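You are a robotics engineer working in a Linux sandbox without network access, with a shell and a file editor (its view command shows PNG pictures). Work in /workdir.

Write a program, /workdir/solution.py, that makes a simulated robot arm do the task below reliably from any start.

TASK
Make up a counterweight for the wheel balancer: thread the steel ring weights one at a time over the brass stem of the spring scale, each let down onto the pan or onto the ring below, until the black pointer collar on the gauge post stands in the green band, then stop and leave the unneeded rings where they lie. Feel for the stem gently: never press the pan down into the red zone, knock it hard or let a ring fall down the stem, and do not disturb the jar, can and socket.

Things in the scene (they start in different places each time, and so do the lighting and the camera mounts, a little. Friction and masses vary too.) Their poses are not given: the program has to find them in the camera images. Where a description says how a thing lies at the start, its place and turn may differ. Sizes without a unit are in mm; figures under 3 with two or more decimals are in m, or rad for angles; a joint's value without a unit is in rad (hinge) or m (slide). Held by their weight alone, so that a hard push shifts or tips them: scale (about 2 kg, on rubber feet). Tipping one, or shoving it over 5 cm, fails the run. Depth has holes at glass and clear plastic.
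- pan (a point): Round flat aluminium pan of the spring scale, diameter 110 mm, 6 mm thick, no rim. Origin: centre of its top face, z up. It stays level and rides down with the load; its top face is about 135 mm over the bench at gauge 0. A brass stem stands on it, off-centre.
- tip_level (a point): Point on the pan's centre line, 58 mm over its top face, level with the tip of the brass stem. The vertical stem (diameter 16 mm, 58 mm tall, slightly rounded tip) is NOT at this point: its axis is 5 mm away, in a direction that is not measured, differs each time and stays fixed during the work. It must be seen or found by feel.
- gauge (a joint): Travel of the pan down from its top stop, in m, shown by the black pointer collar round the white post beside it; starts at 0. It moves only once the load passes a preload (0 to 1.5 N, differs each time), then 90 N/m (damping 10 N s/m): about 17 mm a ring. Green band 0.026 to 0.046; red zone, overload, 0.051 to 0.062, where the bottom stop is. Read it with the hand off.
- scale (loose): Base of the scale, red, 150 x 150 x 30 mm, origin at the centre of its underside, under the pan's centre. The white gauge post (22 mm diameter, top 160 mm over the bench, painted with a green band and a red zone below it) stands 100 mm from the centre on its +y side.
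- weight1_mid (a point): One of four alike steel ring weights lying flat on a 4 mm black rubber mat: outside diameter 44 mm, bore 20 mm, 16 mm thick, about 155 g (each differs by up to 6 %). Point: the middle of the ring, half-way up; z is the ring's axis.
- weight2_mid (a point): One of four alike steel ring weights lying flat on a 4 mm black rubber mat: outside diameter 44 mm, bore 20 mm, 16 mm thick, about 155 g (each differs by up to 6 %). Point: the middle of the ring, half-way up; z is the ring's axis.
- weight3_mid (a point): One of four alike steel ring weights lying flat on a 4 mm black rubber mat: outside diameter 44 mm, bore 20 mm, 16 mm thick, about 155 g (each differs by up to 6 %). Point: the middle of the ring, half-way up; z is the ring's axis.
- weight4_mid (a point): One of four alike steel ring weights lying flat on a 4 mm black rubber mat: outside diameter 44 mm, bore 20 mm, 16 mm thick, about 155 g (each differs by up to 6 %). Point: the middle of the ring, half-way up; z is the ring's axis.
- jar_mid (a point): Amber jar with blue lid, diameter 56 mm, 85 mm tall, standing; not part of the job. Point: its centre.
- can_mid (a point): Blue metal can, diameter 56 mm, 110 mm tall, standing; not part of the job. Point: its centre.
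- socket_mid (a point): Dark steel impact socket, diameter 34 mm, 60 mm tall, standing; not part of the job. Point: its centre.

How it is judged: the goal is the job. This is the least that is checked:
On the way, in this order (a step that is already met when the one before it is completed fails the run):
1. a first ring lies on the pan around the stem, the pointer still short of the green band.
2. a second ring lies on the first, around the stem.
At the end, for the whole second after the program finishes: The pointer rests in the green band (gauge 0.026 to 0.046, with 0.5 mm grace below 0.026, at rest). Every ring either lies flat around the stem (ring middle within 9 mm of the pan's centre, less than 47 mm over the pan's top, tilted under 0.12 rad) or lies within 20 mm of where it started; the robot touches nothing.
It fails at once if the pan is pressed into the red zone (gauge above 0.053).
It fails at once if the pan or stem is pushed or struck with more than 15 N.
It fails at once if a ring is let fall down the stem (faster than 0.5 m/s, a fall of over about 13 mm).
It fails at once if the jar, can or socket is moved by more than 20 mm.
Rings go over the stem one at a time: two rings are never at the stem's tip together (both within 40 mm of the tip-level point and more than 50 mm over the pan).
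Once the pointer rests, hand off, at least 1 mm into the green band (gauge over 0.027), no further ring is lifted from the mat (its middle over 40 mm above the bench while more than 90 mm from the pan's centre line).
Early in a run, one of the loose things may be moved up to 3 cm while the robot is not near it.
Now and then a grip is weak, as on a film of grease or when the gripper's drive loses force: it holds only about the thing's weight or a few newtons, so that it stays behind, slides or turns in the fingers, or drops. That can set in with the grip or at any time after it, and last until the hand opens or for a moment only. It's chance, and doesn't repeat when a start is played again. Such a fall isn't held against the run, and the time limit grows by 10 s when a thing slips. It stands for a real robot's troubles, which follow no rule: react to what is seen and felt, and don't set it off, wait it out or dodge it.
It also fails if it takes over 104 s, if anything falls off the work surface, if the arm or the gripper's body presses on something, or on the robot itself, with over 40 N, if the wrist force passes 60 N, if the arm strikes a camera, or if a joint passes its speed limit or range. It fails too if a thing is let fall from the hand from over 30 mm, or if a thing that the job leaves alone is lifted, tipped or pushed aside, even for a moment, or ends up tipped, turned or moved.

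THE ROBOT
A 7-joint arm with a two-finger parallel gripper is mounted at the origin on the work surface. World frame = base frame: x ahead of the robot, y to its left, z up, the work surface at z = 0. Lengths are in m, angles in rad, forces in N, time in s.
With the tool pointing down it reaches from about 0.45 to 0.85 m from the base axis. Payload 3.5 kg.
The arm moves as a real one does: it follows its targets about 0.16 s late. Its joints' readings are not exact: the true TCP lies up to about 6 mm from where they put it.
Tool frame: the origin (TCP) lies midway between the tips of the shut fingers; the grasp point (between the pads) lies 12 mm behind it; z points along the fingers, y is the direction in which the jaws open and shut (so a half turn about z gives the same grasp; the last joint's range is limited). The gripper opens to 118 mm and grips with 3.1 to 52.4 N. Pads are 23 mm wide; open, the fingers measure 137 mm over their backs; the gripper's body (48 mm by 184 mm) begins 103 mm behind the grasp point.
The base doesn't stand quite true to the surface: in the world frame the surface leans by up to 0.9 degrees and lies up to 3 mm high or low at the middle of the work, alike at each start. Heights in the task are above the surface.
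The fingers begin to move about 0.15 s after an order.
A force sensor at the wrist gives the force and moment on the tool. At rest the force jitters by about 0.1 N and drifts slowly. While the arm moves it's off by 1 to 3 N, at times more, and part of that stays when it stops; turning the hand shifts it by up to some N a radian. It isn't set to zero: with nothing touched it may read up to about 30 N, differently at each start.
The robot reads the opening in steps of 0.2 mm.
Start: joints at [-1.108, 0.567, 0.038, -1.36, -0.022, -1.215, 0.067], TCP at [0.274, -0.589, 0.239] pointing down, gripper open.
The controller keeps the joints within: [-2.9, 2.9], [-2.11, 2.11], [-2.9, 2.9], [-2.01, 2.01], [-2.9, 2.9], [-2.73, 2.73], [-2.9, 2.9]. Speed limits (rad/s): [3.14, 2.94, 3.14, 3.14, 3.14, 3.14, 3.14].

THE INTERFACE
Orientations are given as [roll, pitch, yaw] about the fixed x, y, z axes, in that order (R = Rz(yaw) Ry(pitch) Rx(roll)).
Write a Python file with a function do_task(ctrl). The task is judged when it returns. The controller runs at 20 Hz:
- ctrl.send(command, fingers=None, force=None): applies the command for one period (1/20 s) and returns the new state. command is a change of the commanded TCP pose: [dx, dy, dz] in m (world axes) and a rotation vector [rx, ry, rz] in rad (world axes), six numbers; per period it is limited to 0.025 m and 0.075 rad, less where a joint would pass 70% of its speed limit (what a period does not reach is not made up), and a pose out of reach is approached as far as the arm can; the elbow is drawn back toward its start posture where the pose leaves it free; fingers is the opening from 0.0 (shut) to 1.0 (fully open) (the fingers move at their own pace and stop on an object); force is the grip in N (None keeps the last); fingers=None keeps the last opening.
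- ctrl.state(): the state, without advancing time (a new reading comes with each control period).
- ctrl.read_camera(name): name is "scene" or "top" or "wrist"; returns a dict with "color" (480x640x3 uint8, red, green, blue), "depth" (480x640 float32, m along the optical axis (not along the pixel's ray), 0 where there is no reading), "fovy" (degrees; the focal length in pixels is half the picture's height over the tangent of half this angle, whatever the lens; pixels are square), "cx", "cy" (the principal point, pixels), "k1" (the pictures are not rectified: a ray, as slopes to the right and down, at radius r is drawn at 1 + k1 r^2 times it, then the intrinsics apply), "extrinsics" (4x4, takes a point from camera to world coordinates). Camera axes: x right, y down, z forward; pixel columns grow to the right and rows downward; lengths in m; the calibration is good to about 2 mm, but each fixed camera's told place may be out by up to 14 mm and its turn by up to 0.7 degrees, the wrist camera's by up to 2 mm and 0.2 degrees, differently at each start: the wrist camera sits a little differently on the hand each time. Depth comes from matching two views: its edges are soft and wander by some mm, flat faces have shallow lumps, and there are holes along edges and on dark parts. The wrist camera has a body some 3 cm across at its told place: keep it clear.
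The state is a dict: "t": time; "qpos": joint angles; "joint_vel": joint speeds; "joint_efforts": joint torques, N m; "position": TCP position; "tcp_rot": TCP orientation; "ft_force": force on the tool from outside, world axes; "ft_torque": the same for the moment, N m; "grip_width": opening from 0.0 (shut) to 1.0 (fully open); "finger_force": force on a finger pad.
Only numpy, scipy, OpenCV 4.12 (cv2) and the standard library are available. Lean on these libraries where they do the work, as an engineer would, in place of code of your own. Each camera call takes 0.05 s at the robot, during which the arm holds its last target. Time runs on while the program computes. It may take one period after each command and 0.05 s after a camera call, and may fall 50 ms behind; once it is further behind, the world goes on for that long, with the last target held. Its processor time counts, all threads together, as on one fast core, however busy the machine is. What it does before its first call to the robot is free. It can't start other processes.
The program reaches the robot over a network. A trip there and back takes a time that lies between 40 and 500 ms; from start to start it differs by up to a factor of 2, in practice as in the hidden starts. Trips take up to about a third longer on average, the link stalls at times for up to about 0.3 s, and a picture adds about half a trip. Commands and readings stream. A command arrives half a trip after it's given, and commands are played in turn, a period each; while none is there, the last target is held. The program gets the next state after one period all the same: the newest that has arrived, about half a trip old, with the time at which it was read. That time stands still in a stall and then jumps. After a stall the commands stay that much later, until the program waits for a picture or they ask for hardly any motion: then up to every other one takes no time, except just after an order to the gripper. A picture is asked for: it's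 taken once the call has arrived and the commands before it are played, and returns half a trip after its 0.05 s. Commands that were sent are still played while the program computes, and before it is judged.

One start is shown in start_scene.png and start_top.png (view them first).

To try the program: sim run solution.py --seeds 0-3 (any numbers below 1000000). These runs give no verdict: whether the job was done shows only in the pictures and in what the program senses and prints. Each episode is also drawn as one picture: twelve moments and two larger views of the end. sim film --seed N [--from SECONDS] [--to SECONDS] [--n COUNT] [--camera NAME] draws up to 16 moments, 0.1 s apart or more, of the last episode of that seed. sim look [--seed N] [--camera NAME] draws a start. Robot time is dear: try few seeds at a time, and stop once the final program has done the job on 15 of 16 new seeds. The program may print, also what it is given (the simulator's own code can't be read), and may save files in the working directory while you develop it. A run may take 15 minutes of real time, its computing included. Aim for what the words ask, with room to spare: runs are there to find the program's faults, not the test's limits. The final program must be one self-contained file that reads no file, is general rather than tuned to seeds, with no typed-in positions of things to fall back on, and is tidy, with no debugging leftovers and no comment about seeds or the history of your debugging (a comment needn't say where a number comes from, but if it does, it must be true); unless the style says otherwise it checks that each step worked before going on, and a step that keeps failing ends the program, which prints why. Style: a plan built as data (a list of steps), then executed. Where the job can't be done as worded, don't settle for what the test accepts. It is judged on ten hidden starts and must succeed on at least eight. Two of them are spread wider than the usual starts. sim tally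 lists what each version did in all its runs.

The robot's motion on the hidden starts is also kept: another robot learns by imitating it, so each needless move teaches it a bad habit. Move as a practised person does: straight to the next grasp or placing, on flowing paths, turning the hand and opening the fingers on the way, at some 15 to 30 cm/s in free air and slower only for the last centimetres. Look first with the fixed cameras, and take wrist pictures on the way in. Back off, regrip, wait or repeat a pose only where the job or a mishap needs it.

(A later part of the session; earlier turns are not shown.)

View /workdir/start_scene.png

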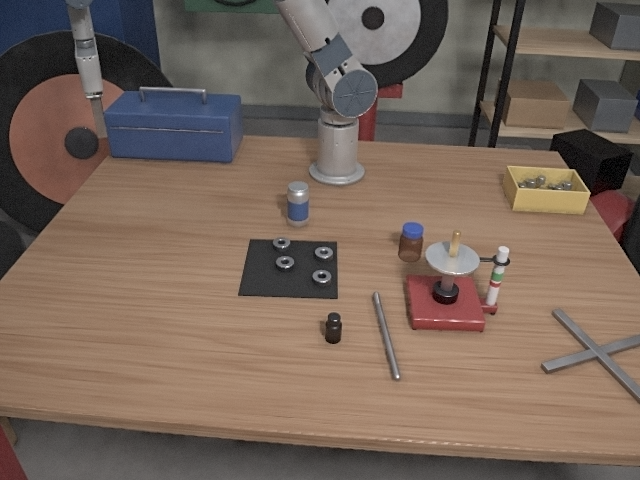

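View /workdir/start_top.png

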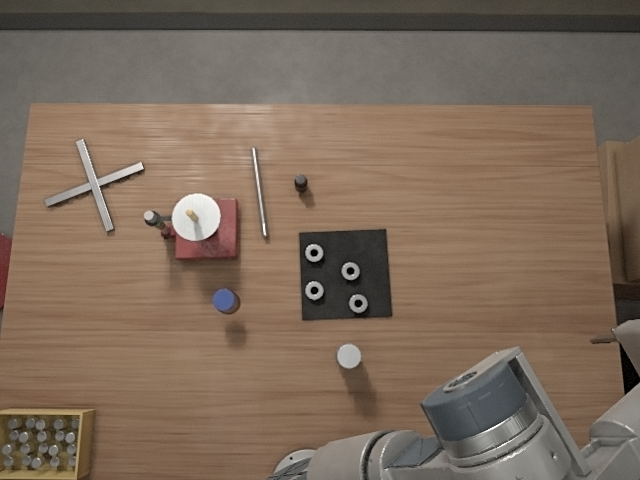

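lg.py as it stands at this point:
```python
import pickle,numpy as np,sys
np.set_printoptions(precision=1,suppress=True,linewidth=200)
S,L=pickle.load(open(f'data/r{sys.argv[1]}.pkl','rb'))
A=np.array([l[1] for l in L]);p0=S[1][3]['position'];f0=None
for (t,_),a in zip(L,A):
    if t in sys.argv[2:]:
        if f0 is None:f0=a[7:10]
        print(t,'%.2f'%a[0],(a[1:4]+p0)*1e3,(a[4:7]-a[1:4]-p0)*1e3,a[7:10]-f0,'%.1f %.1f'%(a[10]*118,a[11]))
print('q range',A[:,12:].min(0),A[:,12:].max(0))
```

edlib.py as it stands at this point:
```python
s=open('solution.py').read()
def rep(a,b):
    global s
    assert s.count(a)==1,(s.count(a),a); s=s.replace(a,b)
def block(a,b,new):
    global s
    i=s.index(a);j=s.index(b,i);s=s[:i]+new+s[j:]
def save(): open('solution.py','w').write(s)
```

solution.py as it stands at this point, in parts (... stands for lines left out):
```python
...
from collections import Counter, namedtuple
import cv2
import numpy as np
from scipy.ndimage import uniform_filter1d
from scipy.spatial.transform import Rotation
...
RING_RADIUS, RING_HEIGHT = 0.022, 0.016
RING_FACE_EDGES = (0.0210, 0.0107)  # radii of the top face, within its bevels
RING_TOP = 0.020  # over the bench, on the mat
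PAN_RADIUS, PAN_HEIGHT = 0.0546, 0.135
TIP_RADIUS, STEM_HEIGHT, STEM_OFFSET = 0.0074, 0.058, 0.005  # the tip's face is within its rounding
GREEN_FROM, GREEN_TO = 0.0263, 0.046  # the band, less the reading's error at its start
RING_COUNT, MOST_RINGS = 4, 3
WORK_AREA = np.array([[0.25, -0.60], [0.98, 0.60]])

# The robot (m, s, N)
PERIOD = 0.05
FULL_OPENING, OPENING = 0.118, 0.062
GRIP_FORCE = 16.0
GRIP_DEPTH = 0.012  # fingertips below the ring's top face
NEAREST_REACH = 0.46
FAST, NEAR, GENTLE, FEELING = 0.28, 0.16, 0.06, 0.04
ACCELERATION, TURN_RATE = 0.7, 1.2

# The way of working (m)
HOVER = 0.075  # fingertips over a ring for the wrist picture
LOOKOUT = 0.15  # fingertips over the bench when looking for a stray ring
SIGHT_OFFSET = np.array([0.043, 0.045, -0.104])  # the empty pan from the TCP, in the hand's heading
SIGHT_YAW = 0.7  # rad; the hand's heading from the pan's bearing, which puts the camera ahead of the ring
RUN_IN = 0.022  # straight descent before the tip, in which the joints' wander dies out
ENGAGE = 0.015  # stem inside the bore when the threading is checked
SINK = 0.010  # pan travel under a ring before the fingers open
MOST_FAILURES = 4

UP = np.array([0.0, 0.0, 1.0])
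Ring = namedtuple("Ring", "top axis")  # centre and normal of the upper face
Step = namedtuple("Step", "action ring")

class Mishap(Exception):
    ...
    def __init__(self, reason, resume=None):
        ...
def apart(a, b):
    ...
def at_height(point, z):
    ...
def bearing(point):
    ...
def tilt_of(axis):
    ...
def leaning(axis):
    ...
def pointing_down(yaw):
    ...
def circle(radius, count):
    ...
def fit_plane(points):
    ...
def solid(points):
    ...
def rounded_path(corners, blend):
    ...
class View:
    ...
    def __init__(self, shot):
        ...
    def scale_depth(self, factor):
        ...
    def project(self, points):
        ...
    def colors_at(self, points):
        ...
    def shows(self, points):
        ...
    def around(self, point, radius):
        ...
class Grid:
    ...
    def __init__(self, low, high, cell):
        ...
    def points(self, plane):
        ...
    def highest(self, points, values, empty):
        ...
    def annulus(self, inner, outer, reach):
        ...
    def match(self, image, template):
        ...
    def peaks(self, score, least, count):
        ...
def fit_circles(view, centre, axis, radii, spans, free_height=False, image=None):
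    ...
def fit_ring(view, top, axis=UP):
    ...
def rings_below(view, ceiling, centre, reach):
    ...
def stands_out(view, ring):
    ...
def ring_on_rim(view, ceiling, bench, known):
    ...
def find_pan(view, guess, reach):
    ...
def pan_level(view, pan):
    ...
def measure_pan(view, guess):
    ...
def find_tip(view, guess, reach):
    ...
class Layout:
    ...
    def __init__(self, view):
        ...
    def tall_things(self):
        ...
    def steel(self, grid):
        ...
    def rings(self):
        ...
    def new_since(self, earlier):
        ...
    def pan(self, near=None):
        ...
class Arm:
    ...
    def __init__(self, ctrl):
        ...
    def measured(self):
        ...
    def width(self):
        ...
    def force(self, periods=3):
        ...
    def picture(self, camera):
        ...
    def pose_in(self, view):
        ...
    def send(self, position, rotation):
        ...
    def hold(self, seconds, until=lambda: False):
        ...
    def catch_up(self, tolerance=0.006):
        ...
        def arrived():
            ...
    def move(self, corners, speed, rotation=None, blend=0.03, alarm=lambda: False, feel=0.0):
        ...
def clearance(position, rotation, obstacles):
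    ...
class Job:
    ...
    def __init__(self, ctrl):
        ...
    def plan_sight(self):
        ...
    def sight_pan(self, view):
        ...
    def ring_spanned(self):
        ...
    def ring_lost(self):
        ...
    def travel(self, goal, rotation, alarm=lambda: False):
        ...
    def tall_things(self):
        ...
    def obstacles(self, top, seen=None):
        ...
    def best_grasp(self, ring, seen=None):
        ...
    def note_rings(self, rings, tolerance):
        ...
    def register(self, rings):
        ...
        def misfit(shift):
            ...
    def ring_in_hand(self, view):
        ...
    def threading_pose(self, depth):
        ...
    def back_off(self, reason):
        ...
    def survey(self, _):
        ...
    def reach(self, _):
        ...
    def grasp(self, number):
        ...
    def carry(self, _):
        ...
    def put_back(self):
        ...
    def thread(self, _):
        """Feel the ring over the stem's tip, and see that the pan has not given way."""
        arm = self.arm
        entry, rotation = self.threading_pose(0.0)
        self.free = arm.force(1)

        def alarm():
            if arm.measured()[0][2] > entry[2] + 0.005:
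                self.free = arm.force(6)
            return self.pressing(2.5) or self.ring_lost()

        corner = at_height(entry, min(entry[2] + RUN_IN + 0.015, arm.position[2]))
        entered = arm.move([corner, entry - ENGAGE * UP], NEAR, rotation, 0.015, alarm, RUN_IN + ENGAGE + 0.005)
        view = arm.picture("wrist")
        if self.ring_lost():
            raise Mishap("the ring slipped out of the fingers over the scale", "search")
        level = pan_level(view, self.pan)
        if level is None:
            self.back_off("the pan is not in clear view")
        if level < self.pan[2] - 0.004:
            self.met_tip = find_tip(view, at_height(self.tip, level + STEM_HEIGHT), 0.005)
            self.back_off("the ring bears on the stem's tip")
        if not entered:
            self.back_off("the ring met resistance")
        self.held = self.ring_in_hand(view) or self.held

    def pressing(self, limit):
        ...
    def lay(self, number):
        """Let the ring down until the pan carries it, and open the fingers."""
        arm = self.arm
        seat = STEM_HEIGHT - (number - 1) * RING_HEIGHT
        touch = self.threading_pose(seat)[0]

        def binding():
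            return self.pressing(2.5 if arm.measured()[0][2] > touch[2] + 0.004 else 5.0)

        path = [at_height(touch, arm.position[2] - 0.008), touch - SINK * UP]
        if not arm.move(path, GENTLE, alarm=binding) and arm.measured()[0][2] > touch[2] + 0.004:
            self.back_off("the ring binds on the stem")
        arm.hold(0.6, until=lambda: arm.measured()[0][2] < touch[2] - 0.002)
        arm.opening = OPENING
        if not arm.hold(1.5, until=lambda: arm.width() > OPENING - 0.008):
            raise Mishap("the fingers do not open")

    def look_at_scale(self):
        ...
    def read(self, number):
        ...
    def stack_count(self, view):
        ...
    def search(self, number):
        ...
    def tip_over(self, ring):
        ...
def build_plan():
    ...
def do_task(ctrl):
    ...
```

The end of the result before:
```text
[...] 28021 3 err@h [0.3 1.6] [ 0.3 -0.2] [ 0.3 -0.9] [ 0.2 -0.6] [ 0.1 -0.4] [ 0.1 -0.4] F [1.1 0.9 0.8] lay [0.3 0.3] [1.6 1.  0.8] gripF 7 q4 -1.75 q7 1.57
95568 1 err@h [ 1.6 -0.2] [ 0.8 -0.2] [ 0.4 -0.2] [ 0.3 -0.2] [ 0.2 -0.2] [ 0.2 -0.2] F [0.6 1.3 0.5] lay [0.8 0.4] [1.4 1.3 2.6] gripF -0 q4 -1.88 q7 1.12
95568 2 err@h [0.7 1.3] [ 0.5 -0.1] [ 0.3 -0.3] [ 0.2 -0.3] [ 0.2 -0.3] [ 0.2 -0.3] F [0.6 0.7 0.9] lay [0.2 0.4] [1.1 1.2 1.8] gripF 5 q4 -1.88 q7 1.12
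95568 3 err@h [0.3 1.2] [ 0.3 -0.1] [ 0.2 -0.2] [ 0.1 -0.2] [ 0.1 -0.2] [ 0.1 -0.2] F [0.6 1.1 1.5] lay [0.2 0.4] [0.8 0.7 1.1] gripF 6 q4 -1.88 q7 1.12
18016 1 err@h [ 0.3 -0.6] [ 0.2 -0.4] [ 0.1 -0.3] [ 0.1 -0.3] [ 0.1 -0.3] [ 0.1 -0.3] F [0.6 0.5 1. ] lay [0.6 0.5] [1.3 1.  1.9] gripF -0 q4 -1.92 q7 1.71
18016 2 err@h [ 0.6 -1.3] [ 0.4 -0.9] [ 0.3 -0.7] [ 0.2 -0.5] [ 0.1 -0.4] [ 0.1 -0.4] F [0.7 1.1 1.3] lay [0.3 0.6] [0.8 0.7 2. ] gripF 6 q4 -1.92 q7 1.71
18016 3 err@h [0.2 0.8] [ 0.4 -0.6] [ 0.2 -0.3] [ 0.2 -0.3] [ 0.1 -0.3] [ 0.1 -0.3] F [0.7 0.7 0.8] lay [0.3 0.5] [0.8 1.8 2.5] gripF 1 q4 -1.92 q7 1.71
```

```bash
cd /workdir; python3 lg.py 28021 lay2 | cut -c1-90; cat > injC.py <<'E'
_rd=Job.read
def _read(self,n):
    _rd(self,n)
    if self.done:
        for _ in range(3):
            self.arm.hold(.7);self.sight_pan(self.arm.picture('wrist'));print('later',(self.zero-self.pan[2])*1e3)
Job.read=_read
E
cat solution.py harness.py injC.py > dev.py; sim run dev.py --seeds 22
```

```text
lay2 20.39 [619.2  42.1 173.5] [-0.1  0.3  0.6] [0. 0. 0.] 43.0 16.0
lay2 20.44 [619.2  42.1 172.4] [-0.   0.2  1.7] [ 0.2 -0.2 -0. ] 43.0 16.0
lay2 20.48 [619.2  42.1 170.2] [0.  0.1 3.8] [ 0.1 -0.2 -0.1] 43.0 16.0
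lay2 20.55 [619.2  42.1 167.4] [ 0.1 -0.2  6.6] [ 0.4 -0.4  0.1] 43.0 16.0
lay2 20.59 [619.2  42.1 164.4] [ 0.1 -0.3  9.6] [ 0.3 -0.1 -0.3] 43.0 16.0
lay2 20.65 [619.2  42.1 161.4] [ 0.1 -0.4 12.5] [ 0.2 -0.1 -0.4] 43.0 16.0
lay2 20.68 [619.2  42.1 158.4] [ 0.2 -0.4 15.3] [ 0.2 -0.3 -0.1] 43.0 16.0
lay2 20.74 [619.2  42.1 155.4] [ 0.3 -0.5 17.2] [ 0.7 -0.6  0.3] 43.0 16.0
lay2 20.80 [619.2  42.1 152.4] [ 0.3 -0.5 18. ] [ 1.1 -0.1  0.7] 43.0 16.0
lay2 20.85 [619.2  42.1 149.4] [ 0.2 -0.2 18.4] [ 0.4  0.4 -0.1] 43.0 16.0
lay2 20.88 [619.2  42.  146.4] [ 0.1 -0.1 20. ] [ 0.  -0.6 -0.1] 43.0 16.0
lay2 20.95 [619.2  42.  143.4] [ 0.   0.  18.5] [ 0.8 -0.7 -0.4] 43.0 16.0
lay2 20.98 [619.2  42.  140.5] [-0.1 -0.  19.4] [ 1.   0.1 -0.5] 43.0 16.0
lay2 21.05 [619.2  42.  138.3] [-0.1 -0.1 18.1] [ 0.4  0.9 -0.3] 43.0 16.0
lay2 21.10 [619.2  42.  137.1] [-0.  -0.2 16.8] [1.2 0.3 0.4] 43.0 16.0
lay2 21.15 [619.2  42.  136.7] [ 0.  -0.2 14.5] [0.9 0.4 0. ] 43.0 16.0
lay2 21.20 [619.2  42.  136.7] [ 0.1 -0.2 11.7] [1.1 0.2 0.3] 43.0 16.0
lay2 21.24 [619.2  42.  136.7] [ 0.1 -0.2  9.3] [0.4 0.5 5.8] 43.0 16.0
lay2 21.30 [619.2  42.  136.7] [ 0.1 -0.2  6.1] [ 0.8 -0.1  1.1] 43.0 16.0
lay2 21.34 [619.2  42.  136.7] [ 0.  -0.2  4.1] [-0.2 -0.4  0.6] 43.0 16.0
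lay2 21.38 [619.2  42.  136.7] [-0.  -0.2  2.7] [-0.1  0.   1. ] 43.0 16.0
lay2 21.43 [619.2  42.  136.7] [-0.1 -0.2  1.3] [-0.1  0.4  0.6] 43.0 16.0
lay2 21.48 [619.2  42.  136.7] [-0.1 -0.2  0.5] [ 0.2 -0.2  0.5] 43.0 16.0
lay2 21.55 [619.2  42.  136.7] [-0.1 -0.3  0.3] [-0.3  0.   0.9] 43.0 16.0
lay2 21.60 [619.2  42.  136.7] [ 0.  -0.3  0.3] [-0.2 -0.   0.8] 43.0 16.0
lay2 21.64 [619.2  42.  136.7] [ 0.  -0.3  0.2] [0.  0.2 0.7] 43.3 4.8
lay2 21.69 [619.2  42.  136.7] [ 0.1 -0.3  0.2] [0.  0.3 1.5] 49.5 0.0
lay2 21.73 [619.2  42.  136.7] [ 0.2 -0.3  0.2] [0.  0.3 1.7] 56.3 0.0
q range [-1.1  0.5 -0.1 -1.8 -0.1 -1.2 -1.6] [ 0.1  0.8  0.3 -1.4  0.  -0.6  0.2]
seed 22: ran (38.04 s, 0.12 s of it while the program computed)
  peaks (forces smoothed over 0.04 s; joint_speed as a share of its limit): {'wrist_N': 6.77, 'joint_speed': 0.27}
  printed:
    ring 1 lies on the scale, gauge 9.4 mm
    ring 2 lies on the scale, gauge 25.8 mm
    ring 3 lies on the scale, gauge 39.8 mm
    later 39.77243359005123
    later 39.822569715014325
    later 39.79281267645221
    done: the pointer stands in the green band
    survey0@0.5 reach1@0.5 grasp1@3.7 carry1@5.8 thread1@7.9 lay1@10.0 read1@11.6 reach2@13.0 grasp2@14.3 carry2@16.1 thread2@18.0 lay2@20.2 read2@21.7 reach3@23.0 grasp3@24.5 carry3@26.4 thread3@28.5 lay3@30.7 read3@31.8
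    rec 95568
seed 22 drawn, picture: /workdir/pics/film_32_22.png
1 run
```

```bash
cd /workdir; cat > ed.py <<'E'
from edlib import *
rep("FAST, NEAR, GENTLE, FEELING = 0.28, 0.16, 0.06, 0.04","FAST, NEAR, GENTLE, FEELING, TOUCHING = 0.28, 0.16, 0.07, 0.04, 0.025")
rep("ENGAGE = 0.015","ENGAGE = 0.012");rep("SINK = 0.010","SINK = 0.007")
block("    def move(","        stretch =",'''    def move(self, corners, speed, rotation=None, blend=0.03, alarm=lambda: False, finish=(0.0, 0.0)):
        """Follow a rounded path, turning on the way. On an alarm, brake and return False.

        finish is the length and speed of a slow last stretch, which comes after the turning.
        """
        path = rounded_path([self.position, *corners], blend)
        length = np.r_[0.0, np.cumsum(np.linalg.norm(np.diff(path, axis=0), axis=1))]
        start = self.rotation
        turn = np.zeros(3) if rotation is None else (rotation * start.inv()).as_rotvec()
        distance = np.linspace(0.0, length[-1], 200)
        left = distance[::-1]
        pace = np.minimum(speed, np.sqrt(2 * ACCELERATION * np.minimum(distance, left)))
        slow_length, slow_speed = finish
        if slow_length:
            pace = np.minimum(pace, np.sqrt(slow_speed ** 2 + ACCELERATION * np.maximum(left - slow_length, 0)))
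        time = np.r_[0.0, np.cumsum(2 * np.diff(distance) / (pace[1:] + pace[:-1] + 1e-9))]
        turn_time = max(np.interp(length[-1] - slow_length, distance, time), PERIOD)
''')
rep("""rotation, 0.015, alarm, RUN_IN + ENGAGE + 0.005)""","""rotation, 0.015, alarm,
                           finish=(RUN_IN + ENGAGE + 0.005, FEELING))""")
rep("""        path = [at_height(touch, arm.position[2] - 0.008), touch - SINK * UP]
        if not arm.move(path, GENTLE, alarm=binding) and arm.measured()[0][2] > touch[2] + 0.004:""",
"""        arrived = arm.move([touch - SINK * UP], GENTLE, alarm=binding, finish=(SINK + 0.005, TOUCHING))
        if not arrived and arm.measured()[0][2] > touch[2] + 0.004:""")
save()
E
python3 ed.py
cat > injB.py <<'E'
FAULTS=[('thread1',lambda y,z:True),('thread2',lambda y,z:z<.229)]
E
cat solution.py harness.py inj.py injB.py > dev.py; sim run dev.py --seeds 24-26 | tee out.txt
```

```text
seed 24: ran (44.53 s, 0.08 s of it while the program computed)
  peaks (forces smoothed over 0.04 s; joint_speed as a share of its limit): {'wrist_N': 8.04, 'joint_speed': 0.21}
  printed:
    inject thread1 7.2 [0.6024 0.1605 0.2373]
    thread (ring 1): the ring slipped out of the fingers over the scale
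    ring 1 lies on the scale, gauge 3.0 mm
    inject thread2 27.9 [0.589  0.2141 0.2286]
    thread (ring 2): the ring slipped out of the fingers over the scale
    ring 2 lies on the scale, gauge 19.7 mm
    ring 3 lies on the scale, gauge 37.3 mm
    done: the pointer stands in the green band
    survey0@0.4 reach1@0.4 grasp1@2.7 carry1@4.4 thread1@7.2 search1@8.2 reach1@9.7 grasp1@11.3 carry1@12.9 thread1@15.1 lay1@17.1 read1@18.8 reach2@20.1 grasp2@22.5 carry2@24.2 thread2@27.1 search2@28.8 read2@30.5 reach3@30.8 grasp3@33.5 carry3@35.1 thread3@38.3 lay3@40.3 read3@41.5
    rec 14673
seed 25: ran (32.12 s, 0.23 s of it while the program computed)
  peaks (forces smoothed over 0.04 s; joint_speed as a share of its limit): {'wrist_N': 2.86, 'joint_speed': 0.2}
  printed:
    inject thread1 7.1 [0.6607 0.0691 0.2381]
    thread (ring 1): the ring slipped out of the fingers over the scale
    ring 1 lies on the scale, gauge 16.0 mm
    inject thread2 27.4 [0.6568 0.0973 0.2274]
    thread (ring 2): the ring slipped out of the fingers over the scale
    ring 2 lies on the scale, gauge 32.9 mm
    done: the pointer stands in the green band
    survey0@0.4 reach1@0.4 grasp1@2.6 carry1@4.3 thread1@7.1 search1@8.4 reach1@10.0 grasp1@11.3 carry1@13.1 thread1@14.9 lay1@16.9 read1@18.6 reach2@20.0 grasp2@22.2 carry2@23.9 thread2@26.8 search2@28.4 read2@29.9
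    rec 01620
seed 26: ran (45.59 s, 0.13 s of it while the program computed)
  peaks (forces smoothed over 0.04 s; joint_speed as a share of its limit): {'wrist_N': 2.72, 'joint_speed': 0.21}
  printed:
    inject thread1 7.6 [0.5289 0.1706 0.2369]
    thread (ring 1): the ring slipped out of the fingers over the scale
    ring 1 lies on the scale, gauge 8.2 mm
    inject thread2 28.4 [0.5154 0.2178 0.2272]
    thread (ring 2): the ring slipped out of the fingers over the scale
    ring 2 lies on the scale, gauge 25.1 mm
    ring 3 lies on the scale, gauge 39.8 mm
    done: the pointer stands in the green band
    survey0@0.5 reach1@0.5 grasp1@3.3 carry1@5.1 thread1@7.6 search1@8.7 reach1@10.3 grasp1@12.0 carry1@13.7 thread1@16.0 lay1@18.1 read1@19.9 reach2@21.2 grasp2@23.2 carry2@24.9 thread2@27.6 search2@29.6 read2@31.4 reach3@31.9 grasp3@34.1 carry3@35.8 thread3@38.8 lay3@41.0 read3@42.3
    rec 25616
seed 24 drawn, picture: /workdir/pics/film_35_24.png
seed 25 drawn, picture: /workdir/pics/film_35_25.png
seed 26 drawn, picture: /workdir/pics/film_35_26.png
3 run
```

```bash
cd /workdir; sed -n '1,/^class Job/p' solution.py; awk 'length>120{print "LONG "FNR}' solution.py; grep -n "print" solution.py
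```

```text
"""Thread ring weights over the stem of a spring scale until its pointer stands in the green band.

The top camera gives the layout. The wrist camera then sees the held ring and the stem's tip in one
picture, so the errors of arm and camera cancel. The gauge is read, hand off, as the travel of the
pan, which carries the pointer. The plan is the list of steps made by build_plan().
"""
from collections import Counter, namedtuple

import cv2
import numpy as np
from scipy.ndimage import uniform_filter1d
from scipy.spatial.transform import Rotation

# The things (m)
RING_RADIUS, RING_HEIGHT = 0.022, 0.016
RING_FACE_EDGES = (0.0210, 0.0107)  # radii of the top face, within its bevels
RING_TOP = 0.020  # over the bench, on the mat
PAN_RADIUS, PAN_HEIGHT = 0.0546, 0.135
TIP_RADIUS, STEM_HEIGHT, STEM_OFFSET = 0.0074, 0.058, 0.005  # the tip's face is within its rounding
GREEN_FROM, GREEN_TO = 0.0263, 0.046  # the band, less the reading's error at its start
RING_COUNT, MOST_RINGS = 4, 3
WORK_AREA = np.array([[0.25, -0.60], [0.98, 0.60]])

# The robot (m, s, N)
PERIOD = 0.05
FULL_OPENING, OPENING = 0.118, 0.062
GRIP_FORCE = 16.0
GRIP_DEPTH = 0.012  # fingertips below the ring's top face
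NEAREST_REACH = 0.46
FAST, NEAR, GENTLE, FEELING, TOUCHING = 0.28, 0.16, 0.07, 0.04, 0.025
ACCELERATION, TURN_RATE = 0.7, 1.2

# The way of working (m)
HOVER = 0.075  # fingertips over a ring for the wrist picture
LOOKOUT = 0.15  # fingertips over the bench when looking for a stray ring
SIGHT_OFFSET = np.array([0.043, 0.045, -0.104])  # the empty pan from the TCP, in the hand's heading
SIGHT_YAW = 0.7  # rad; the hand's heading from the pan's bearing, which puts the camera ahead of the ring
RUN_IN = 0.022  # straight descent before the tip, in which the joints' wander dies out
ENGAGE = 0.012  # stem inside the bore when the threading is checked
SINK = 0.007  # pan travel under a ring before the fingers open
MOST_FAILURES = 4

UP = np.array([0.0, 0.0, 1.0])
Ring = namedtuple("Ring", "top axis")  # centre and normal of the upper face
Step = namedtuple("Step", "action ring")


class Mishap(Exception):
    """A step did not work; the plan goes on from the action named in resume, if there is one."""

    def __init__(self, reason, resume=None):
        super().__init__(reason)
        self.resume = resume


# ---------------------------------------------------------------- geometry

def apart(a, b):
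    """Horizontal distance."""
    return np.linalg.norm((np.asarray(a) - b)[..., :2], axis=-1)


def at_height(point, z):
    return np.array([point[0], point[1], z])


def bearing(point):
    return np.arctan2(point[1], point[0])


def tilt_of(axis):
    return np.arccos(np.clip(axis[2], -1.0, 1.0))


def leaning(axis):
    """The shortest turn that takes the vertical to axis."""
    return Rotation.from_rotvec(np.cross(UP, axis) / np.sinc(tilt_of(axis) / np.pi))


def pointing_down(yaw):
    return Rotation.from_euler("xyz", [np.pi, 0.0, yaw])


def circle(radius, count):
    angle = np.linspace(0.0, 2 * np.pi, count, endpoint=False)
    return radius * np.column_stack([np.cos(angle), np.sin(angle), np.zeros(count)])


def fit_plane(points):
    """Coefficients of z = a x + b y + c, outliers dropped."""
    for _ in range(4):
        terms = np.column_stack([points[:, :2], np.ones(len(points))])
        plane = np.linalg.lstsq(terms, points[:, 2], rcond=None)[0]
        error = points[:, 2] - terms @ plane
        points = points[np.abs(error) <= 2.2 * error.std()]
    return plane


def solid(points):
    """One point for each small cube that holds many: drops the stray readings along depth edges."""
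    cubes = np.floor(points / 0.005).astype(np.int64) @ [1 << 24, 1 << 12, 1]
    _, first, counts = np.unique(cubes, return_index=True, return_counts=True)
    return points[first[counts >= 5]]


def rounded_path(corners, blend):
    """Dense points along a polyline whose corners are rounded over the distance blend."""
    corners = np.array(corners)
    corners = corners[np.r_[np.linalg.norm(np.diff(corners, axis=0), axis=1) > 1e-5, True]]
    u = np.linspace(0.0, 1.0, 40)[:, None]
    pieces, here = [], corners[0]
    for i in range(1, len(corners) - 1):
        back, ahead = here - corners[i], corners[i + 1] - corners[i]
        share = 1.0 if i == len(corners) - 2 else 0.5
        enter = corners[i] + back * min(1.0, blend / np.linalg.norm(back))
        leave = corners[i] + ahead * min(share, blend / np.linalg.norm(ahead))
        pieces += [here + u * (enter - here),
                   (1 - u) ** 2 * enter + 2 * u * (1 - u) * corners[i] + u ** 2 * leave]
        here = leave
    return np.vstack(pieces + [here + u * (corners[-1] - here)])


# ---------------------------------------------------------------- seeing

class View:
    """One colour and depth picture with its camera model."""

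    def __init__(self, shot):
        self.color, self.depth = shot["color"], shot["depth"]
        self.focal = self.depth.shape[0] / 2 / np.tan(np.radians(shot["fovy"]) / 2)
        self.centre, self.k1 = np.array([shot["cx"], shot["cy"]]), shot["k1"]
        self.pose = np.asarray(shot["extrinsics"])
        self.axes, self.eye = self.pose[:3, :3], self.pose[:3, 3]
        patch = np.ones((3, 3), np.uint8)
        jump = cv2.dilate(self.depth, patch) - cv2.erode(np.where(self.depth > 0, self.depth, np.float32(9)), patch)
        rows, columns = np.nonzero(((self.depth > 0) & (jump < 0.04 * self.depth))[::2, ::2])
        drawn_x, drawn_y = (2 * columns - shot["cx"]) / self.focal, (2 * rows - shot["cy"]) / self.focal
        scale = 1.0
        for _ in range(3):
            scale = 1 + self.k1 * (drawn_x ** 2 + drawn_y ** 2) / scale ** 2
        z = self.depth[2 * rows, 2 * columns]
        self.cloud = np.column_stack([drawn_x / scale * z, drawn_y / scale * z, z]) @ self.axes.T + self.eye

    def scale_depth(self, factor):
        self.depth = self.depth * np.float32(factor)
        self.cloud = self.eye + (self.cloud - self.eye) * factor

    def project(self, points):
        local = (points - self.eye) @ self.axes
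        slopes = local[..., :2] / local[..., 2:]
        return slopes * (1 + self.k1 * (slopes ** 2).sum(-1, keepdims=True)) * self.focal + self.centre

    def colors_at(self, points):
        """Colours at a two-dimensional array of world points."""
        pixels = self.project(points).astype(np.float32)
        return cv2.remap(self.color, pixels, None, cv2.INTER_LINEAR).astype(np.float32)

    def shows(self, points):
        """Which world points are in the picture and not behind something."""
        pixels = np.rint(self.project(points)).astype(int)
        inside = np.clip(pixels, 4, np.array(self.depth.shape[::-1]) - 5)
        depth = self.depth[inside[:, 1], inside[:, 0]]
        expected = (points - self.eye) @ self.axes[:, 2]
        return (pixels == inside).all(1) & ((depth == 0) | (depth > 0.95 * expected))

    def around(self, point, radius):
        near = (np.abs(self.cloud[:, 0] - point[0]) < radius) & (np.abs(self.cloud[:, 1] - point[1]) < radius)
        return self.cloud[near]


class Grid:
    """Square cells over a horizontal rectangle."""

    def __init__(self, low, high, cell):
        self.low, self.cell = np.array(low[:2]), cell
        self.shape = tuple(np.rint((np.array(high[:2]) - self.low) / cell).astype(int) + 1)

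    def points(self, plane):
        x, y = self.low[:, None, None] + np.indices(self.shape) * self.cell
        return np.dstack([x, y, plane[0] * x + plane[1] * y + plane[2]])

    def highest(self, points, values, empty):
        """Per cell, the highest value of the points in it."""
        index = np.rint((points[:, :2] - self.low) / self.cell).astype(int)
        inside = ((index >= 0) & (index < self.shape)).all(1)
        image = np.full(self.shape, empty, np.float32)
        np.maximum.at(image, tuple(index[inside].T), values[inside].astype(np.float32))
        return image

    def annulus(self, inner, outer, reach):
        count = int(round(reach / self.cell))
        radius = np.hypot(*np.mgrid[-count:count + 1, -count:count + 1]) * self.cell
        return ((radius >= inner) & (radius <= outer)).astype(np.float32)

    def match(self, image, template):
        padded = cv2.copyMakeBorder(image, *[len(template) // 2] * 4, cv2.BORDER_REPLICATE)
        return cv2.matchTemplate(padded, template, cv2.TM_CCOEFF_NORMED)

    def peaks(self, score, least, count):
        """Up to count best places (x, y, cell), a ring's radius or more apart."""
        score, found = score.copy(), []
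        while len(found) < count:
            _, best, _, (j, i) = cv2.minMaxLoc(score)
            if best < least:
                break
            found.append((*(self.low + np.array([i, j]) * self.cell), (i, j)))
            cv2.circle(score, (j, i), int(RING_RADIUS / self.cell) + 1, least - 1.0, -1)
        return found


def fit_circles(view, centre, axis, radii, spans, free_height=False, image=None):
    """Move concentric circles onto the picture's edges; returns their centre and the share that fits.

    spans are the search distances in pixels, one for each pass. image stands in for the view's colours.
    """
    frame = leaning(axis).as_matrix()
    rim = np.vstack([circle(r, int(30 + 2500 * r)) for r in radii]) @ frame.T
    moves = frame.T[:3 if free_height else 2]
    total, image = len(rim), (view.color if image is None else image).astype(np.float32)
    rim = rim[view.shows(centre + rim)]
    if len(rim) < 0.3 * total:
        return centre, 0.0
    for span in spans:
        pixels = view.project(centre + rim)
        along = view.project(centre + rim + 0.01 * np.cross(axis, rim)) - pixels
        across = along[:, ::-1] * [1, -1] / np.linalg.norm(along, axis=1, keepdims=True)
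        steps = np.arange(-span - 1.5, span + 1.6, 0.25)
        probes = (pixels[:, None] + across[:, None] * steps[:, None]).astype(np.float32)
        profile = np.atleast_3d(cv2.remap(image, probes, None, cv2.INTER_LINEAR))
        contrast, steps = np.linalg.norm(profile[:, 6:] - profile[:, :-6], axis=2), steps[3:-3]
        best = (contrast * np.exp(-0.5 * (steps / span) ** 2)).argmax(1)
        strength = contrast[np.arange(len(rim)), best]
        crest = np.maximum(contrast - strength[:, None] / 2, 0) * (np.abs(steps - steps[best, None]) < 1.6)
        offset = crest @ steps / (crest.sum(1) + 1e-9)
        jacobian = np.column_stack(
            [((view.project(centre + rim + 1e-4 * move) - pixels) * across).sum(1) / 1e-4 for move in moves])
        shift = np.zeros(len(moves))
        for scale in (span, span / 2, span / 3):
            weight = np.minimum(strength / 30, 1) / (1 + ((offset - jacobian @ shift) / scale) ** 2)
            root = np.sqrt(weight)
            shift = np.linalg.lstsq(jacobian * root[:, None], offset * root, rcond=None)[0]
        centre = centre + shift @ moves
    return centre, np.sum((np.abs(offset - jacobian @ shift) < 1.5) & (strength > 10)) / total


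def fit_ring(view, top, axis=UP):
    """The ring near a guess: its face from the depth, its centre from the edges. None if there is none."""
    points = view.around(top, 0.035)
    for band, spans in ((0.008, (8, 4)), (0.003, (4, 2)), (0.002, (2, 2))):
        local = leaning(axis).inv().apply(points - top)
        radius = np.hypot(local[:, 0], local[:, 1])
        face = points[(radius > 0.013) & (radius < 0.0185) & (np.abs(local[:, 2]) < band)]
        if len(face) < 25:
            return None
        plane = fit_plane(face)
        axis = np.r_[-plane[:2], 1.0] / np.linalg.norm(np.r_[plane[:2], 1.0])
        top, share = fit_circles(view, at_height(top, plane @ [top[0], top[1], 1.0]), axis, RING_FACE_EDGES, spans)
    return Ring(top, axis) if share > 0.5 else None


def rings_below(view, ceiling, centre, reach):
    """The rings that a wrist picture shows around centre, lower than ceiling."""
    points = view.around(centre, reach)
    points = points[points[:, 2] < ceiling]
    grid = Grid(centre - reach, centre + reach, 0.0025)
    height = grid.highest(points, points[:, 2], -1.0)
    unseen = height < -0.5
    lowest = cv2.erode(np.where(unseen, 1.0, height).astype(np.float32), np.ones((9, 9)))
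    height = np.where(unseen, np.where(lowest < 0.5, lowest, 0.0), height).astype(np.float32)
    face, bore, outside = (grid.annulus(*radii, 0.032) for radii in ((0.013, 0.019), (0, 0.007), (0.026, 0.031)))
    level, hole, ground = (cv2.filter2D(height, -1, mask / mask.sum()) for mask in (face, bore, outside))
    rough = np.sqrt(np.maximum(cv2.filter2D(height ** 2, -1, face / face.sum()) - level ** 2, 0))
    score = np.minimum(level - hole, RING_HEIGHT) + np.clip(level - ground, 0, RING_HEIGHT) - 2 * rough
    rings = []
    for x, y, cell in grid.peaks(score, 0.006, 8):
        ring = fit_ring(view, np.array([x, y, level[cell]]))
        if ring and stands_out(view, ring) and all(apart(ring.top, other.top) > 0.01 for other in rings):
            rings.append(ring)
    return rings


def stands_out(view, ring):
    """Whether the depth drops away both in the bore of a ring and round it."""
    local = leaning(ring.axis).inv().apply(view.around(ring.top, 0.035) - ring.top)
    radius = np.hypot(*local[np.abs(local[:, 2]) < 0.003, :2].T)
    bore, face, outside = (np.sum((radius >= inner) & (radius < outer)) / (outer ** 2 - inner ** 2)
                           for inner, outer in ((0.0, 0.007), (0.013, 0.019), (0.027, 0.032)))
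    return bore < 0.3 * face and outside < 0.4 * face


def ring_on_rim(view, ceiling, bench, known):
    """A ring that stands on its rim, away from the known points: its highest point and its axis, or None."""
    points = view.cloud[(view.cloud[:, 2] > bench + 0.027) & (view.cloud[:, 2] < ceiling)]
    grid = Grid(view.eye - 0.35, view.eye + 0.35, 0.003)
    height = grid.highest(points, points[:, 2] - bench, 0.0)
    count, labels = cv2.connectedComponents(cv2.dilate((height > 0).astype(np.uint8), np.ones((3, 3))))
    for label in range(1, count):
        cells = (labels == label) & (height > 0)
        if cells.sum() < 35 or not 0.034 < height[cells].max() < 0.053:
            continue
        places = grid.low + np.argwhere(cells) * grid.cell
        top = at_height(places.mean(0), bench + height[cells].max())
        spread, directions = np.linalg.eigh(np.cov(places.T))
        if 0.008 < np.sqrt(spread[1]) < 0.016 and spread[0] < 0.5 * spread[1] and apart(known, top).min() > 0.02:
            return Ring(top, np.r_[directions[:, 0], 0.0])
    return None


def find_pan(view, guess, reach):
    """Centre of the pan's top face within reach of guess, or None."""
    points = view.around(guess, reach + PAN_RADIUS)
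    rise = points[:, 2] - guess[2]
    counts, edges = np.histogram(rise, np.arange(-0.06, 0.021, 0.002))
    rise = rise - (edges[uniform_filter1d(counts.astype(float), 3).argmax()] + 0.001)
    on_pan, lower = np.abs(rise) < 0.008, rise < -0.03
    if on_pan.sum() < 100:
        return None
    grid = Grid(guess - reach - PAN_RADIUS, guess + reach + PAN_RADIUS, 0.003)
    votes = grid.highest(points, on_pan, 0.0) - grid.highest(points, lower, 0.0)
    score = cv2.filter2D(votes, -1, grid.annulus(0, PAN_RADIUS, PAN_RADIUS), borderType=cv2.BORDER_CONSTANT)
    x, y, _ = grid.peaks(score, -1e6, 1)[0]
    centre = np.array([x, y, np.median(points[on_pan, 2])])
    centre, share = fit_circles(view, centre, UP, [PAN_RADIUS], (10, 5, 2))
    return centre if share > 0.5 else None


def pan_level(view, pan):
    """Height of the pan's face in the depth picture, or None."""
    points = view.around(pan, PAN_RADIUS)
    radius = apart(points, pan)
    rise = points[:, 2] - pan[2]
    face = points[(radius > 0.033) & (radius < 0.049) & (rise < 0.008) & (rise > -0.06)]
    return np.median(face[:, 2]) if len(face) > 100 else None


def measure_pan(view, guess):
    """In a wrist picture: the pan's centre by its apparent size and its height by the depth, or None."""
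    pan = find_pan(view, guess, 0.06)
    level = None if pan is None else pan_level(view, pan)
    if level is None:
        return None
    centre, share = fit_circles(view, at_height(pan, level), UP, [PAN_RADIUS], (3, 2, 2), free_height=True)
    return (centre, level) if share > 0.5 and abs(centre[2] - level) < 0.008 else None


def find_tip(view, guess, reach):
    """Centre of the stem's brass tip within reach of guess and at its height, or None."""
    grid = Grid(guess - reach - 0.012, guess + reach + 0.012, 0.0004)
    colors = view.colors_at(grid.points([0, 0, guess[2]]))
    brass = (colors[..., 1] - colors[..., 2]) / (colors[..., 1] + 20)
    score = grid.match(brass, grid.annulus(0, TIP_RADIUS, 0.011))
    score[apart(grid.points([0, 0, 0]), guess) > reach] = 0
    for x, y, _ in grid.peaks(score, 0.5, 1):
        yellow = 2.0 * view.color[..., 1] - 2.0 * view.color[..., 2]
        return fit_circles(view, np.array([x, y, guess[2]]), UP, [TIP_RADIUS], (3, 3, 3), image=yellow)[0]
    return None


class Layout:
    """What the top camera shows of the bench. Heights are above the bench."""

    def __init__(self, view):
        self.view = view
        inside = ((view.cloud[:, :2] > WORK_AREA[0]) & (view.cloud[:, :2] < WORK_AREA[1])).all(1)
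        self.points = view.cloud[inside]
        self.bench = fit_plane(self.points[np.abs(self.points[:, 2]) < 0.04][::4])
        self.points[:, 2] -= self.points[:, :2] @ self.bench[:2] + self.bench[2]

    def tall_things(self):
        return self.points[(self.points[:, 2] > 0.03) & (self.points[:, 2] < 0.2)]

    def steel(self, grid):
        """How much the colours, at the height of a ring's top, are those of steel and not of wood or rubber."""
        colors = self.view.colors_at(grid.points(self.bench + RING_TOP * UP))
        return colors[..., 2] - 0.5 * colors[..., 0]

    def rings(self):
        """The tops of the rings on the mat."""
        grid = Grid(*WORK_AREA, 0.0025)
        score = grid.match(self.steel(grid), grid.annulus(0.010, RING_RADIUS, 0.028))
        return [np.array([x, y, RING_TOP]) for x, y, _ in grid.peaks(score, 0.7, RING_COUNT)]

    def new_since(self, earlier):
        """Places of low steel things that an earlier picture did not show, the plainest first."""
        grid = Grid(*WORK_AREA, 0.007)
        now, then = (grid.highest(layout.points, layout.points[:, 2], -1.0) for layout in (self, earlier))
        seen = (now > -0.5) & (then > -0.5)
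        low = cv2.dilate(np.maximum(now, then), np.ones((5, 5))) < 0.055
        rise = cv2.blur(np.where(seen & low, np.minimum(now - then, 0.02), 0.0), (5, 5))
        greyer = cv2.blur(np.where(seen & low, self.steel(grid) - earlier.steel(grid), 0.0), (5, 5))
        score = np.minimum(rise / 0.003, greyer / 8)
        return [np.array([x, y, RING_TOP]) for x, y, _ in grid.peaks(score, 1.0, 6)]

    def pan(self, near=None):
        level = self.points[np.abs(self.points[:, 2] - PAN_HEIGHT) < 0.014]
        if near is None:
            grid = Grid(*WORK_AREA, 0.006)
            disc = grid.annulus(0, PAN_RADIUS, PAN_RADIUS)
            near = grid.peaks(cv2.filter2D(grid.highest(level, np.ones(len(level)), 0.0), -1, disc), 0, 1)[0]
        bench = self.bench @ [near[0], near[1], 1.0]
        pan = find_pan(self.view, at_height(near, bench + PAN_HEIGHT), 0.04)
        return None if pan is None else at_height(pan, PAN_HEIGHT)


# ---------------------------------------------------------------- moving

class Arm:
    """Smooth TCP paths on the controller's pose increments."""

    def __init__(self, ctrl):
        self.ctrl = ctrl
        camera = ctrl.read_camera("wrist")["extrinsics"]
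        self.state = ctrl.state()
        self.position, self.rotation = self.measured()
        tool = np.eye(4)
        tool[:3, :3], tool[:3, 3] = self.rotation.as_matrix(), self.position
        self.tool_in_camera = np.linalg.inv(camera) @ tool
        self.depth_scale = 1.0  # of the wrist camera
        self.opening = FULL_OPENING
        self.forces = [np.array(self.state["ft_force"])]

    def measured(self):
        return np.array(self.state["position"]), Rotation.from_euler("xyz", self.state["tcp_rot"])

    def width(self):
        return self.state["grip_width"] * FULL_OPENING

    def force(self, periods=3):
        return np.mean(self.forces[-periods:], axis=0)

    def picture(self, camera):
        view = View(self.ctrl.read_camera(camera))
        if camera == "wrist":
            view.scale_depth(self.depth_scale)
        self.state = self.ctrl.state()
        return view

    def pose_in(self, view):
        """The TCP's pose at the moment of a wrist picture."""
        tool = view.pose @ self.tool_in_camera
        return tool[:3, 3], Rotation.from_matrix(tool[:3, :3])

    def send(self, position, rotation):
        change = np.r_[position - self.position, (rotation * self.rotation.inv()).as_rotvec()]
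        self.state = self.ctrl.send(change, fingers=self.opening / FULL_OPENING, force=GRIP_FORCE)
        self.position, self.rotation = position, rotation
        self.forces.append(np.array(self.state["ft_force"]))

    def hold(self, seconds, until=lambda: False):
        for _ in range(round(seconds / PERIOD)):
            if until():
                return True
            self.send(self.position, self.rotation)
        return until()

    def catch_up(self, tolerance=0.006):
        """If the arm could not follow its targets, take up the pose where it has come to rest."""
        def arrived():
            position, rotation = self.measured()
            return np.linalg.norm(position - self.position) < tolerance \
                and (rotation * self.rotation.inv()).magnitude() < 8 * tolerance

        if not self.hold(1.0, until=arrived):
            self.position, self.rotation = self.measured()

    def move(self, corners, speed, rotation=None, blend=0.03, alarm=lambda: False, finish=(0.0, 0.0)):
        """Follow a rounded path, turning on the way. On an alarm, brake and return False.

        finish is the length and speed of a slow last stretch, which comes after the turning.
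        """
        path = rounded_path([self.position, *corners], blend)
        length = np.r_[0.0, np.cumsum(np.linalg.norm(np.diff(path, axis=0), axis=1))]
        start = self.rotation
        turn = np.zeros(3) if rotation is None else (rotation * start.inv()).as_rotvec()
        distance = np.linspace(0.0, length[-1], 200)
        left = distance[::-1]
        pace = np.minimum(speed, np.sqrt(2 * ACCELERATION * np.minimum(distance, left)))
        slow_length, slow_speed = finish
        if slow_length:
            pace = np.minimum(pace, np.sqrt(slow_speed ** 2 + ACCELERATION * np.maximum(left - slow_length, 0)))
        time = np.r_[0.0, np.cumsum(2 * np.diff(distance) / (pace[1:] + pace[:-1] + 1e-9))]
        turn_time = max(np.interp(length[-1] - slow_length, distance, time), PERIOD)
        stretch = max(1.0, 1.5 * np.linalg.norm(turn) / TURN_RATE / turn_time)
        clock = np.arange(0.0, stretch * time[-1] + 3 * PERIOD, PERIOD)
        progress = uniform_filter1d(np.interp(clock - PERIOD, stretch * time, distance), 3, mode="nearest")
        now, rate, alarmed = 0.0, 1.0, False
        while now < clock[-1]:
            alarmed = alarmed or alarm()
            along = np.interp(now, clock, progress)
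            if alarmed:
                rate -= 3 * ACCELERATION * PERIOD / max(np.interp(along, distance, pace), FEELING)
                if rate <= 0:
                    break
            now += rate * PERIOD + 1e-9
            along, u = np.interp(now, clock, progress), min(now / (stretch * turn_time + PERIOD), 1.0)
            self.send(np.array([np.interp(along, length, axis) for axis in path.T]),
                      Rotation.from_rotvec(turn * u * u * (3 - 2 * u)) * start)
        return not alarmed


def clearance(position, rotation, obstacles):
    """Sideways room between the obstacle points and the open hand on its way down to a pose."""
    x, y, z = rotation.inv().apply(obstacles - position).T
    room = 1.0
    for half_x, half_y, above in ((0.012, OPENING / 2 + 0.010, 0.002), (0.024, 0.092, 0.110)):  # fingers, body
        gap = np.hypot(np.maximum(np.abs(x) - half_x, 0), np.maximum(np.abs(y) - half_y, 0))
        room = min(room, gap[z < -above].min(initial=1.0))
    return room


# ---------------------------------------------------------------- the job

class Job:
832:        print(f"ring {number} lies on the scale, gauge {gauge * 1000:.1f} mm")
923:            print(f"{step.action} (ring {step.ring}): {mishap}")
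925:                print("stopped: this step cannot be made to work")
930:    print("done: the pointer stands in the green band" if job.done else "stopped: the green band was not reached")
```

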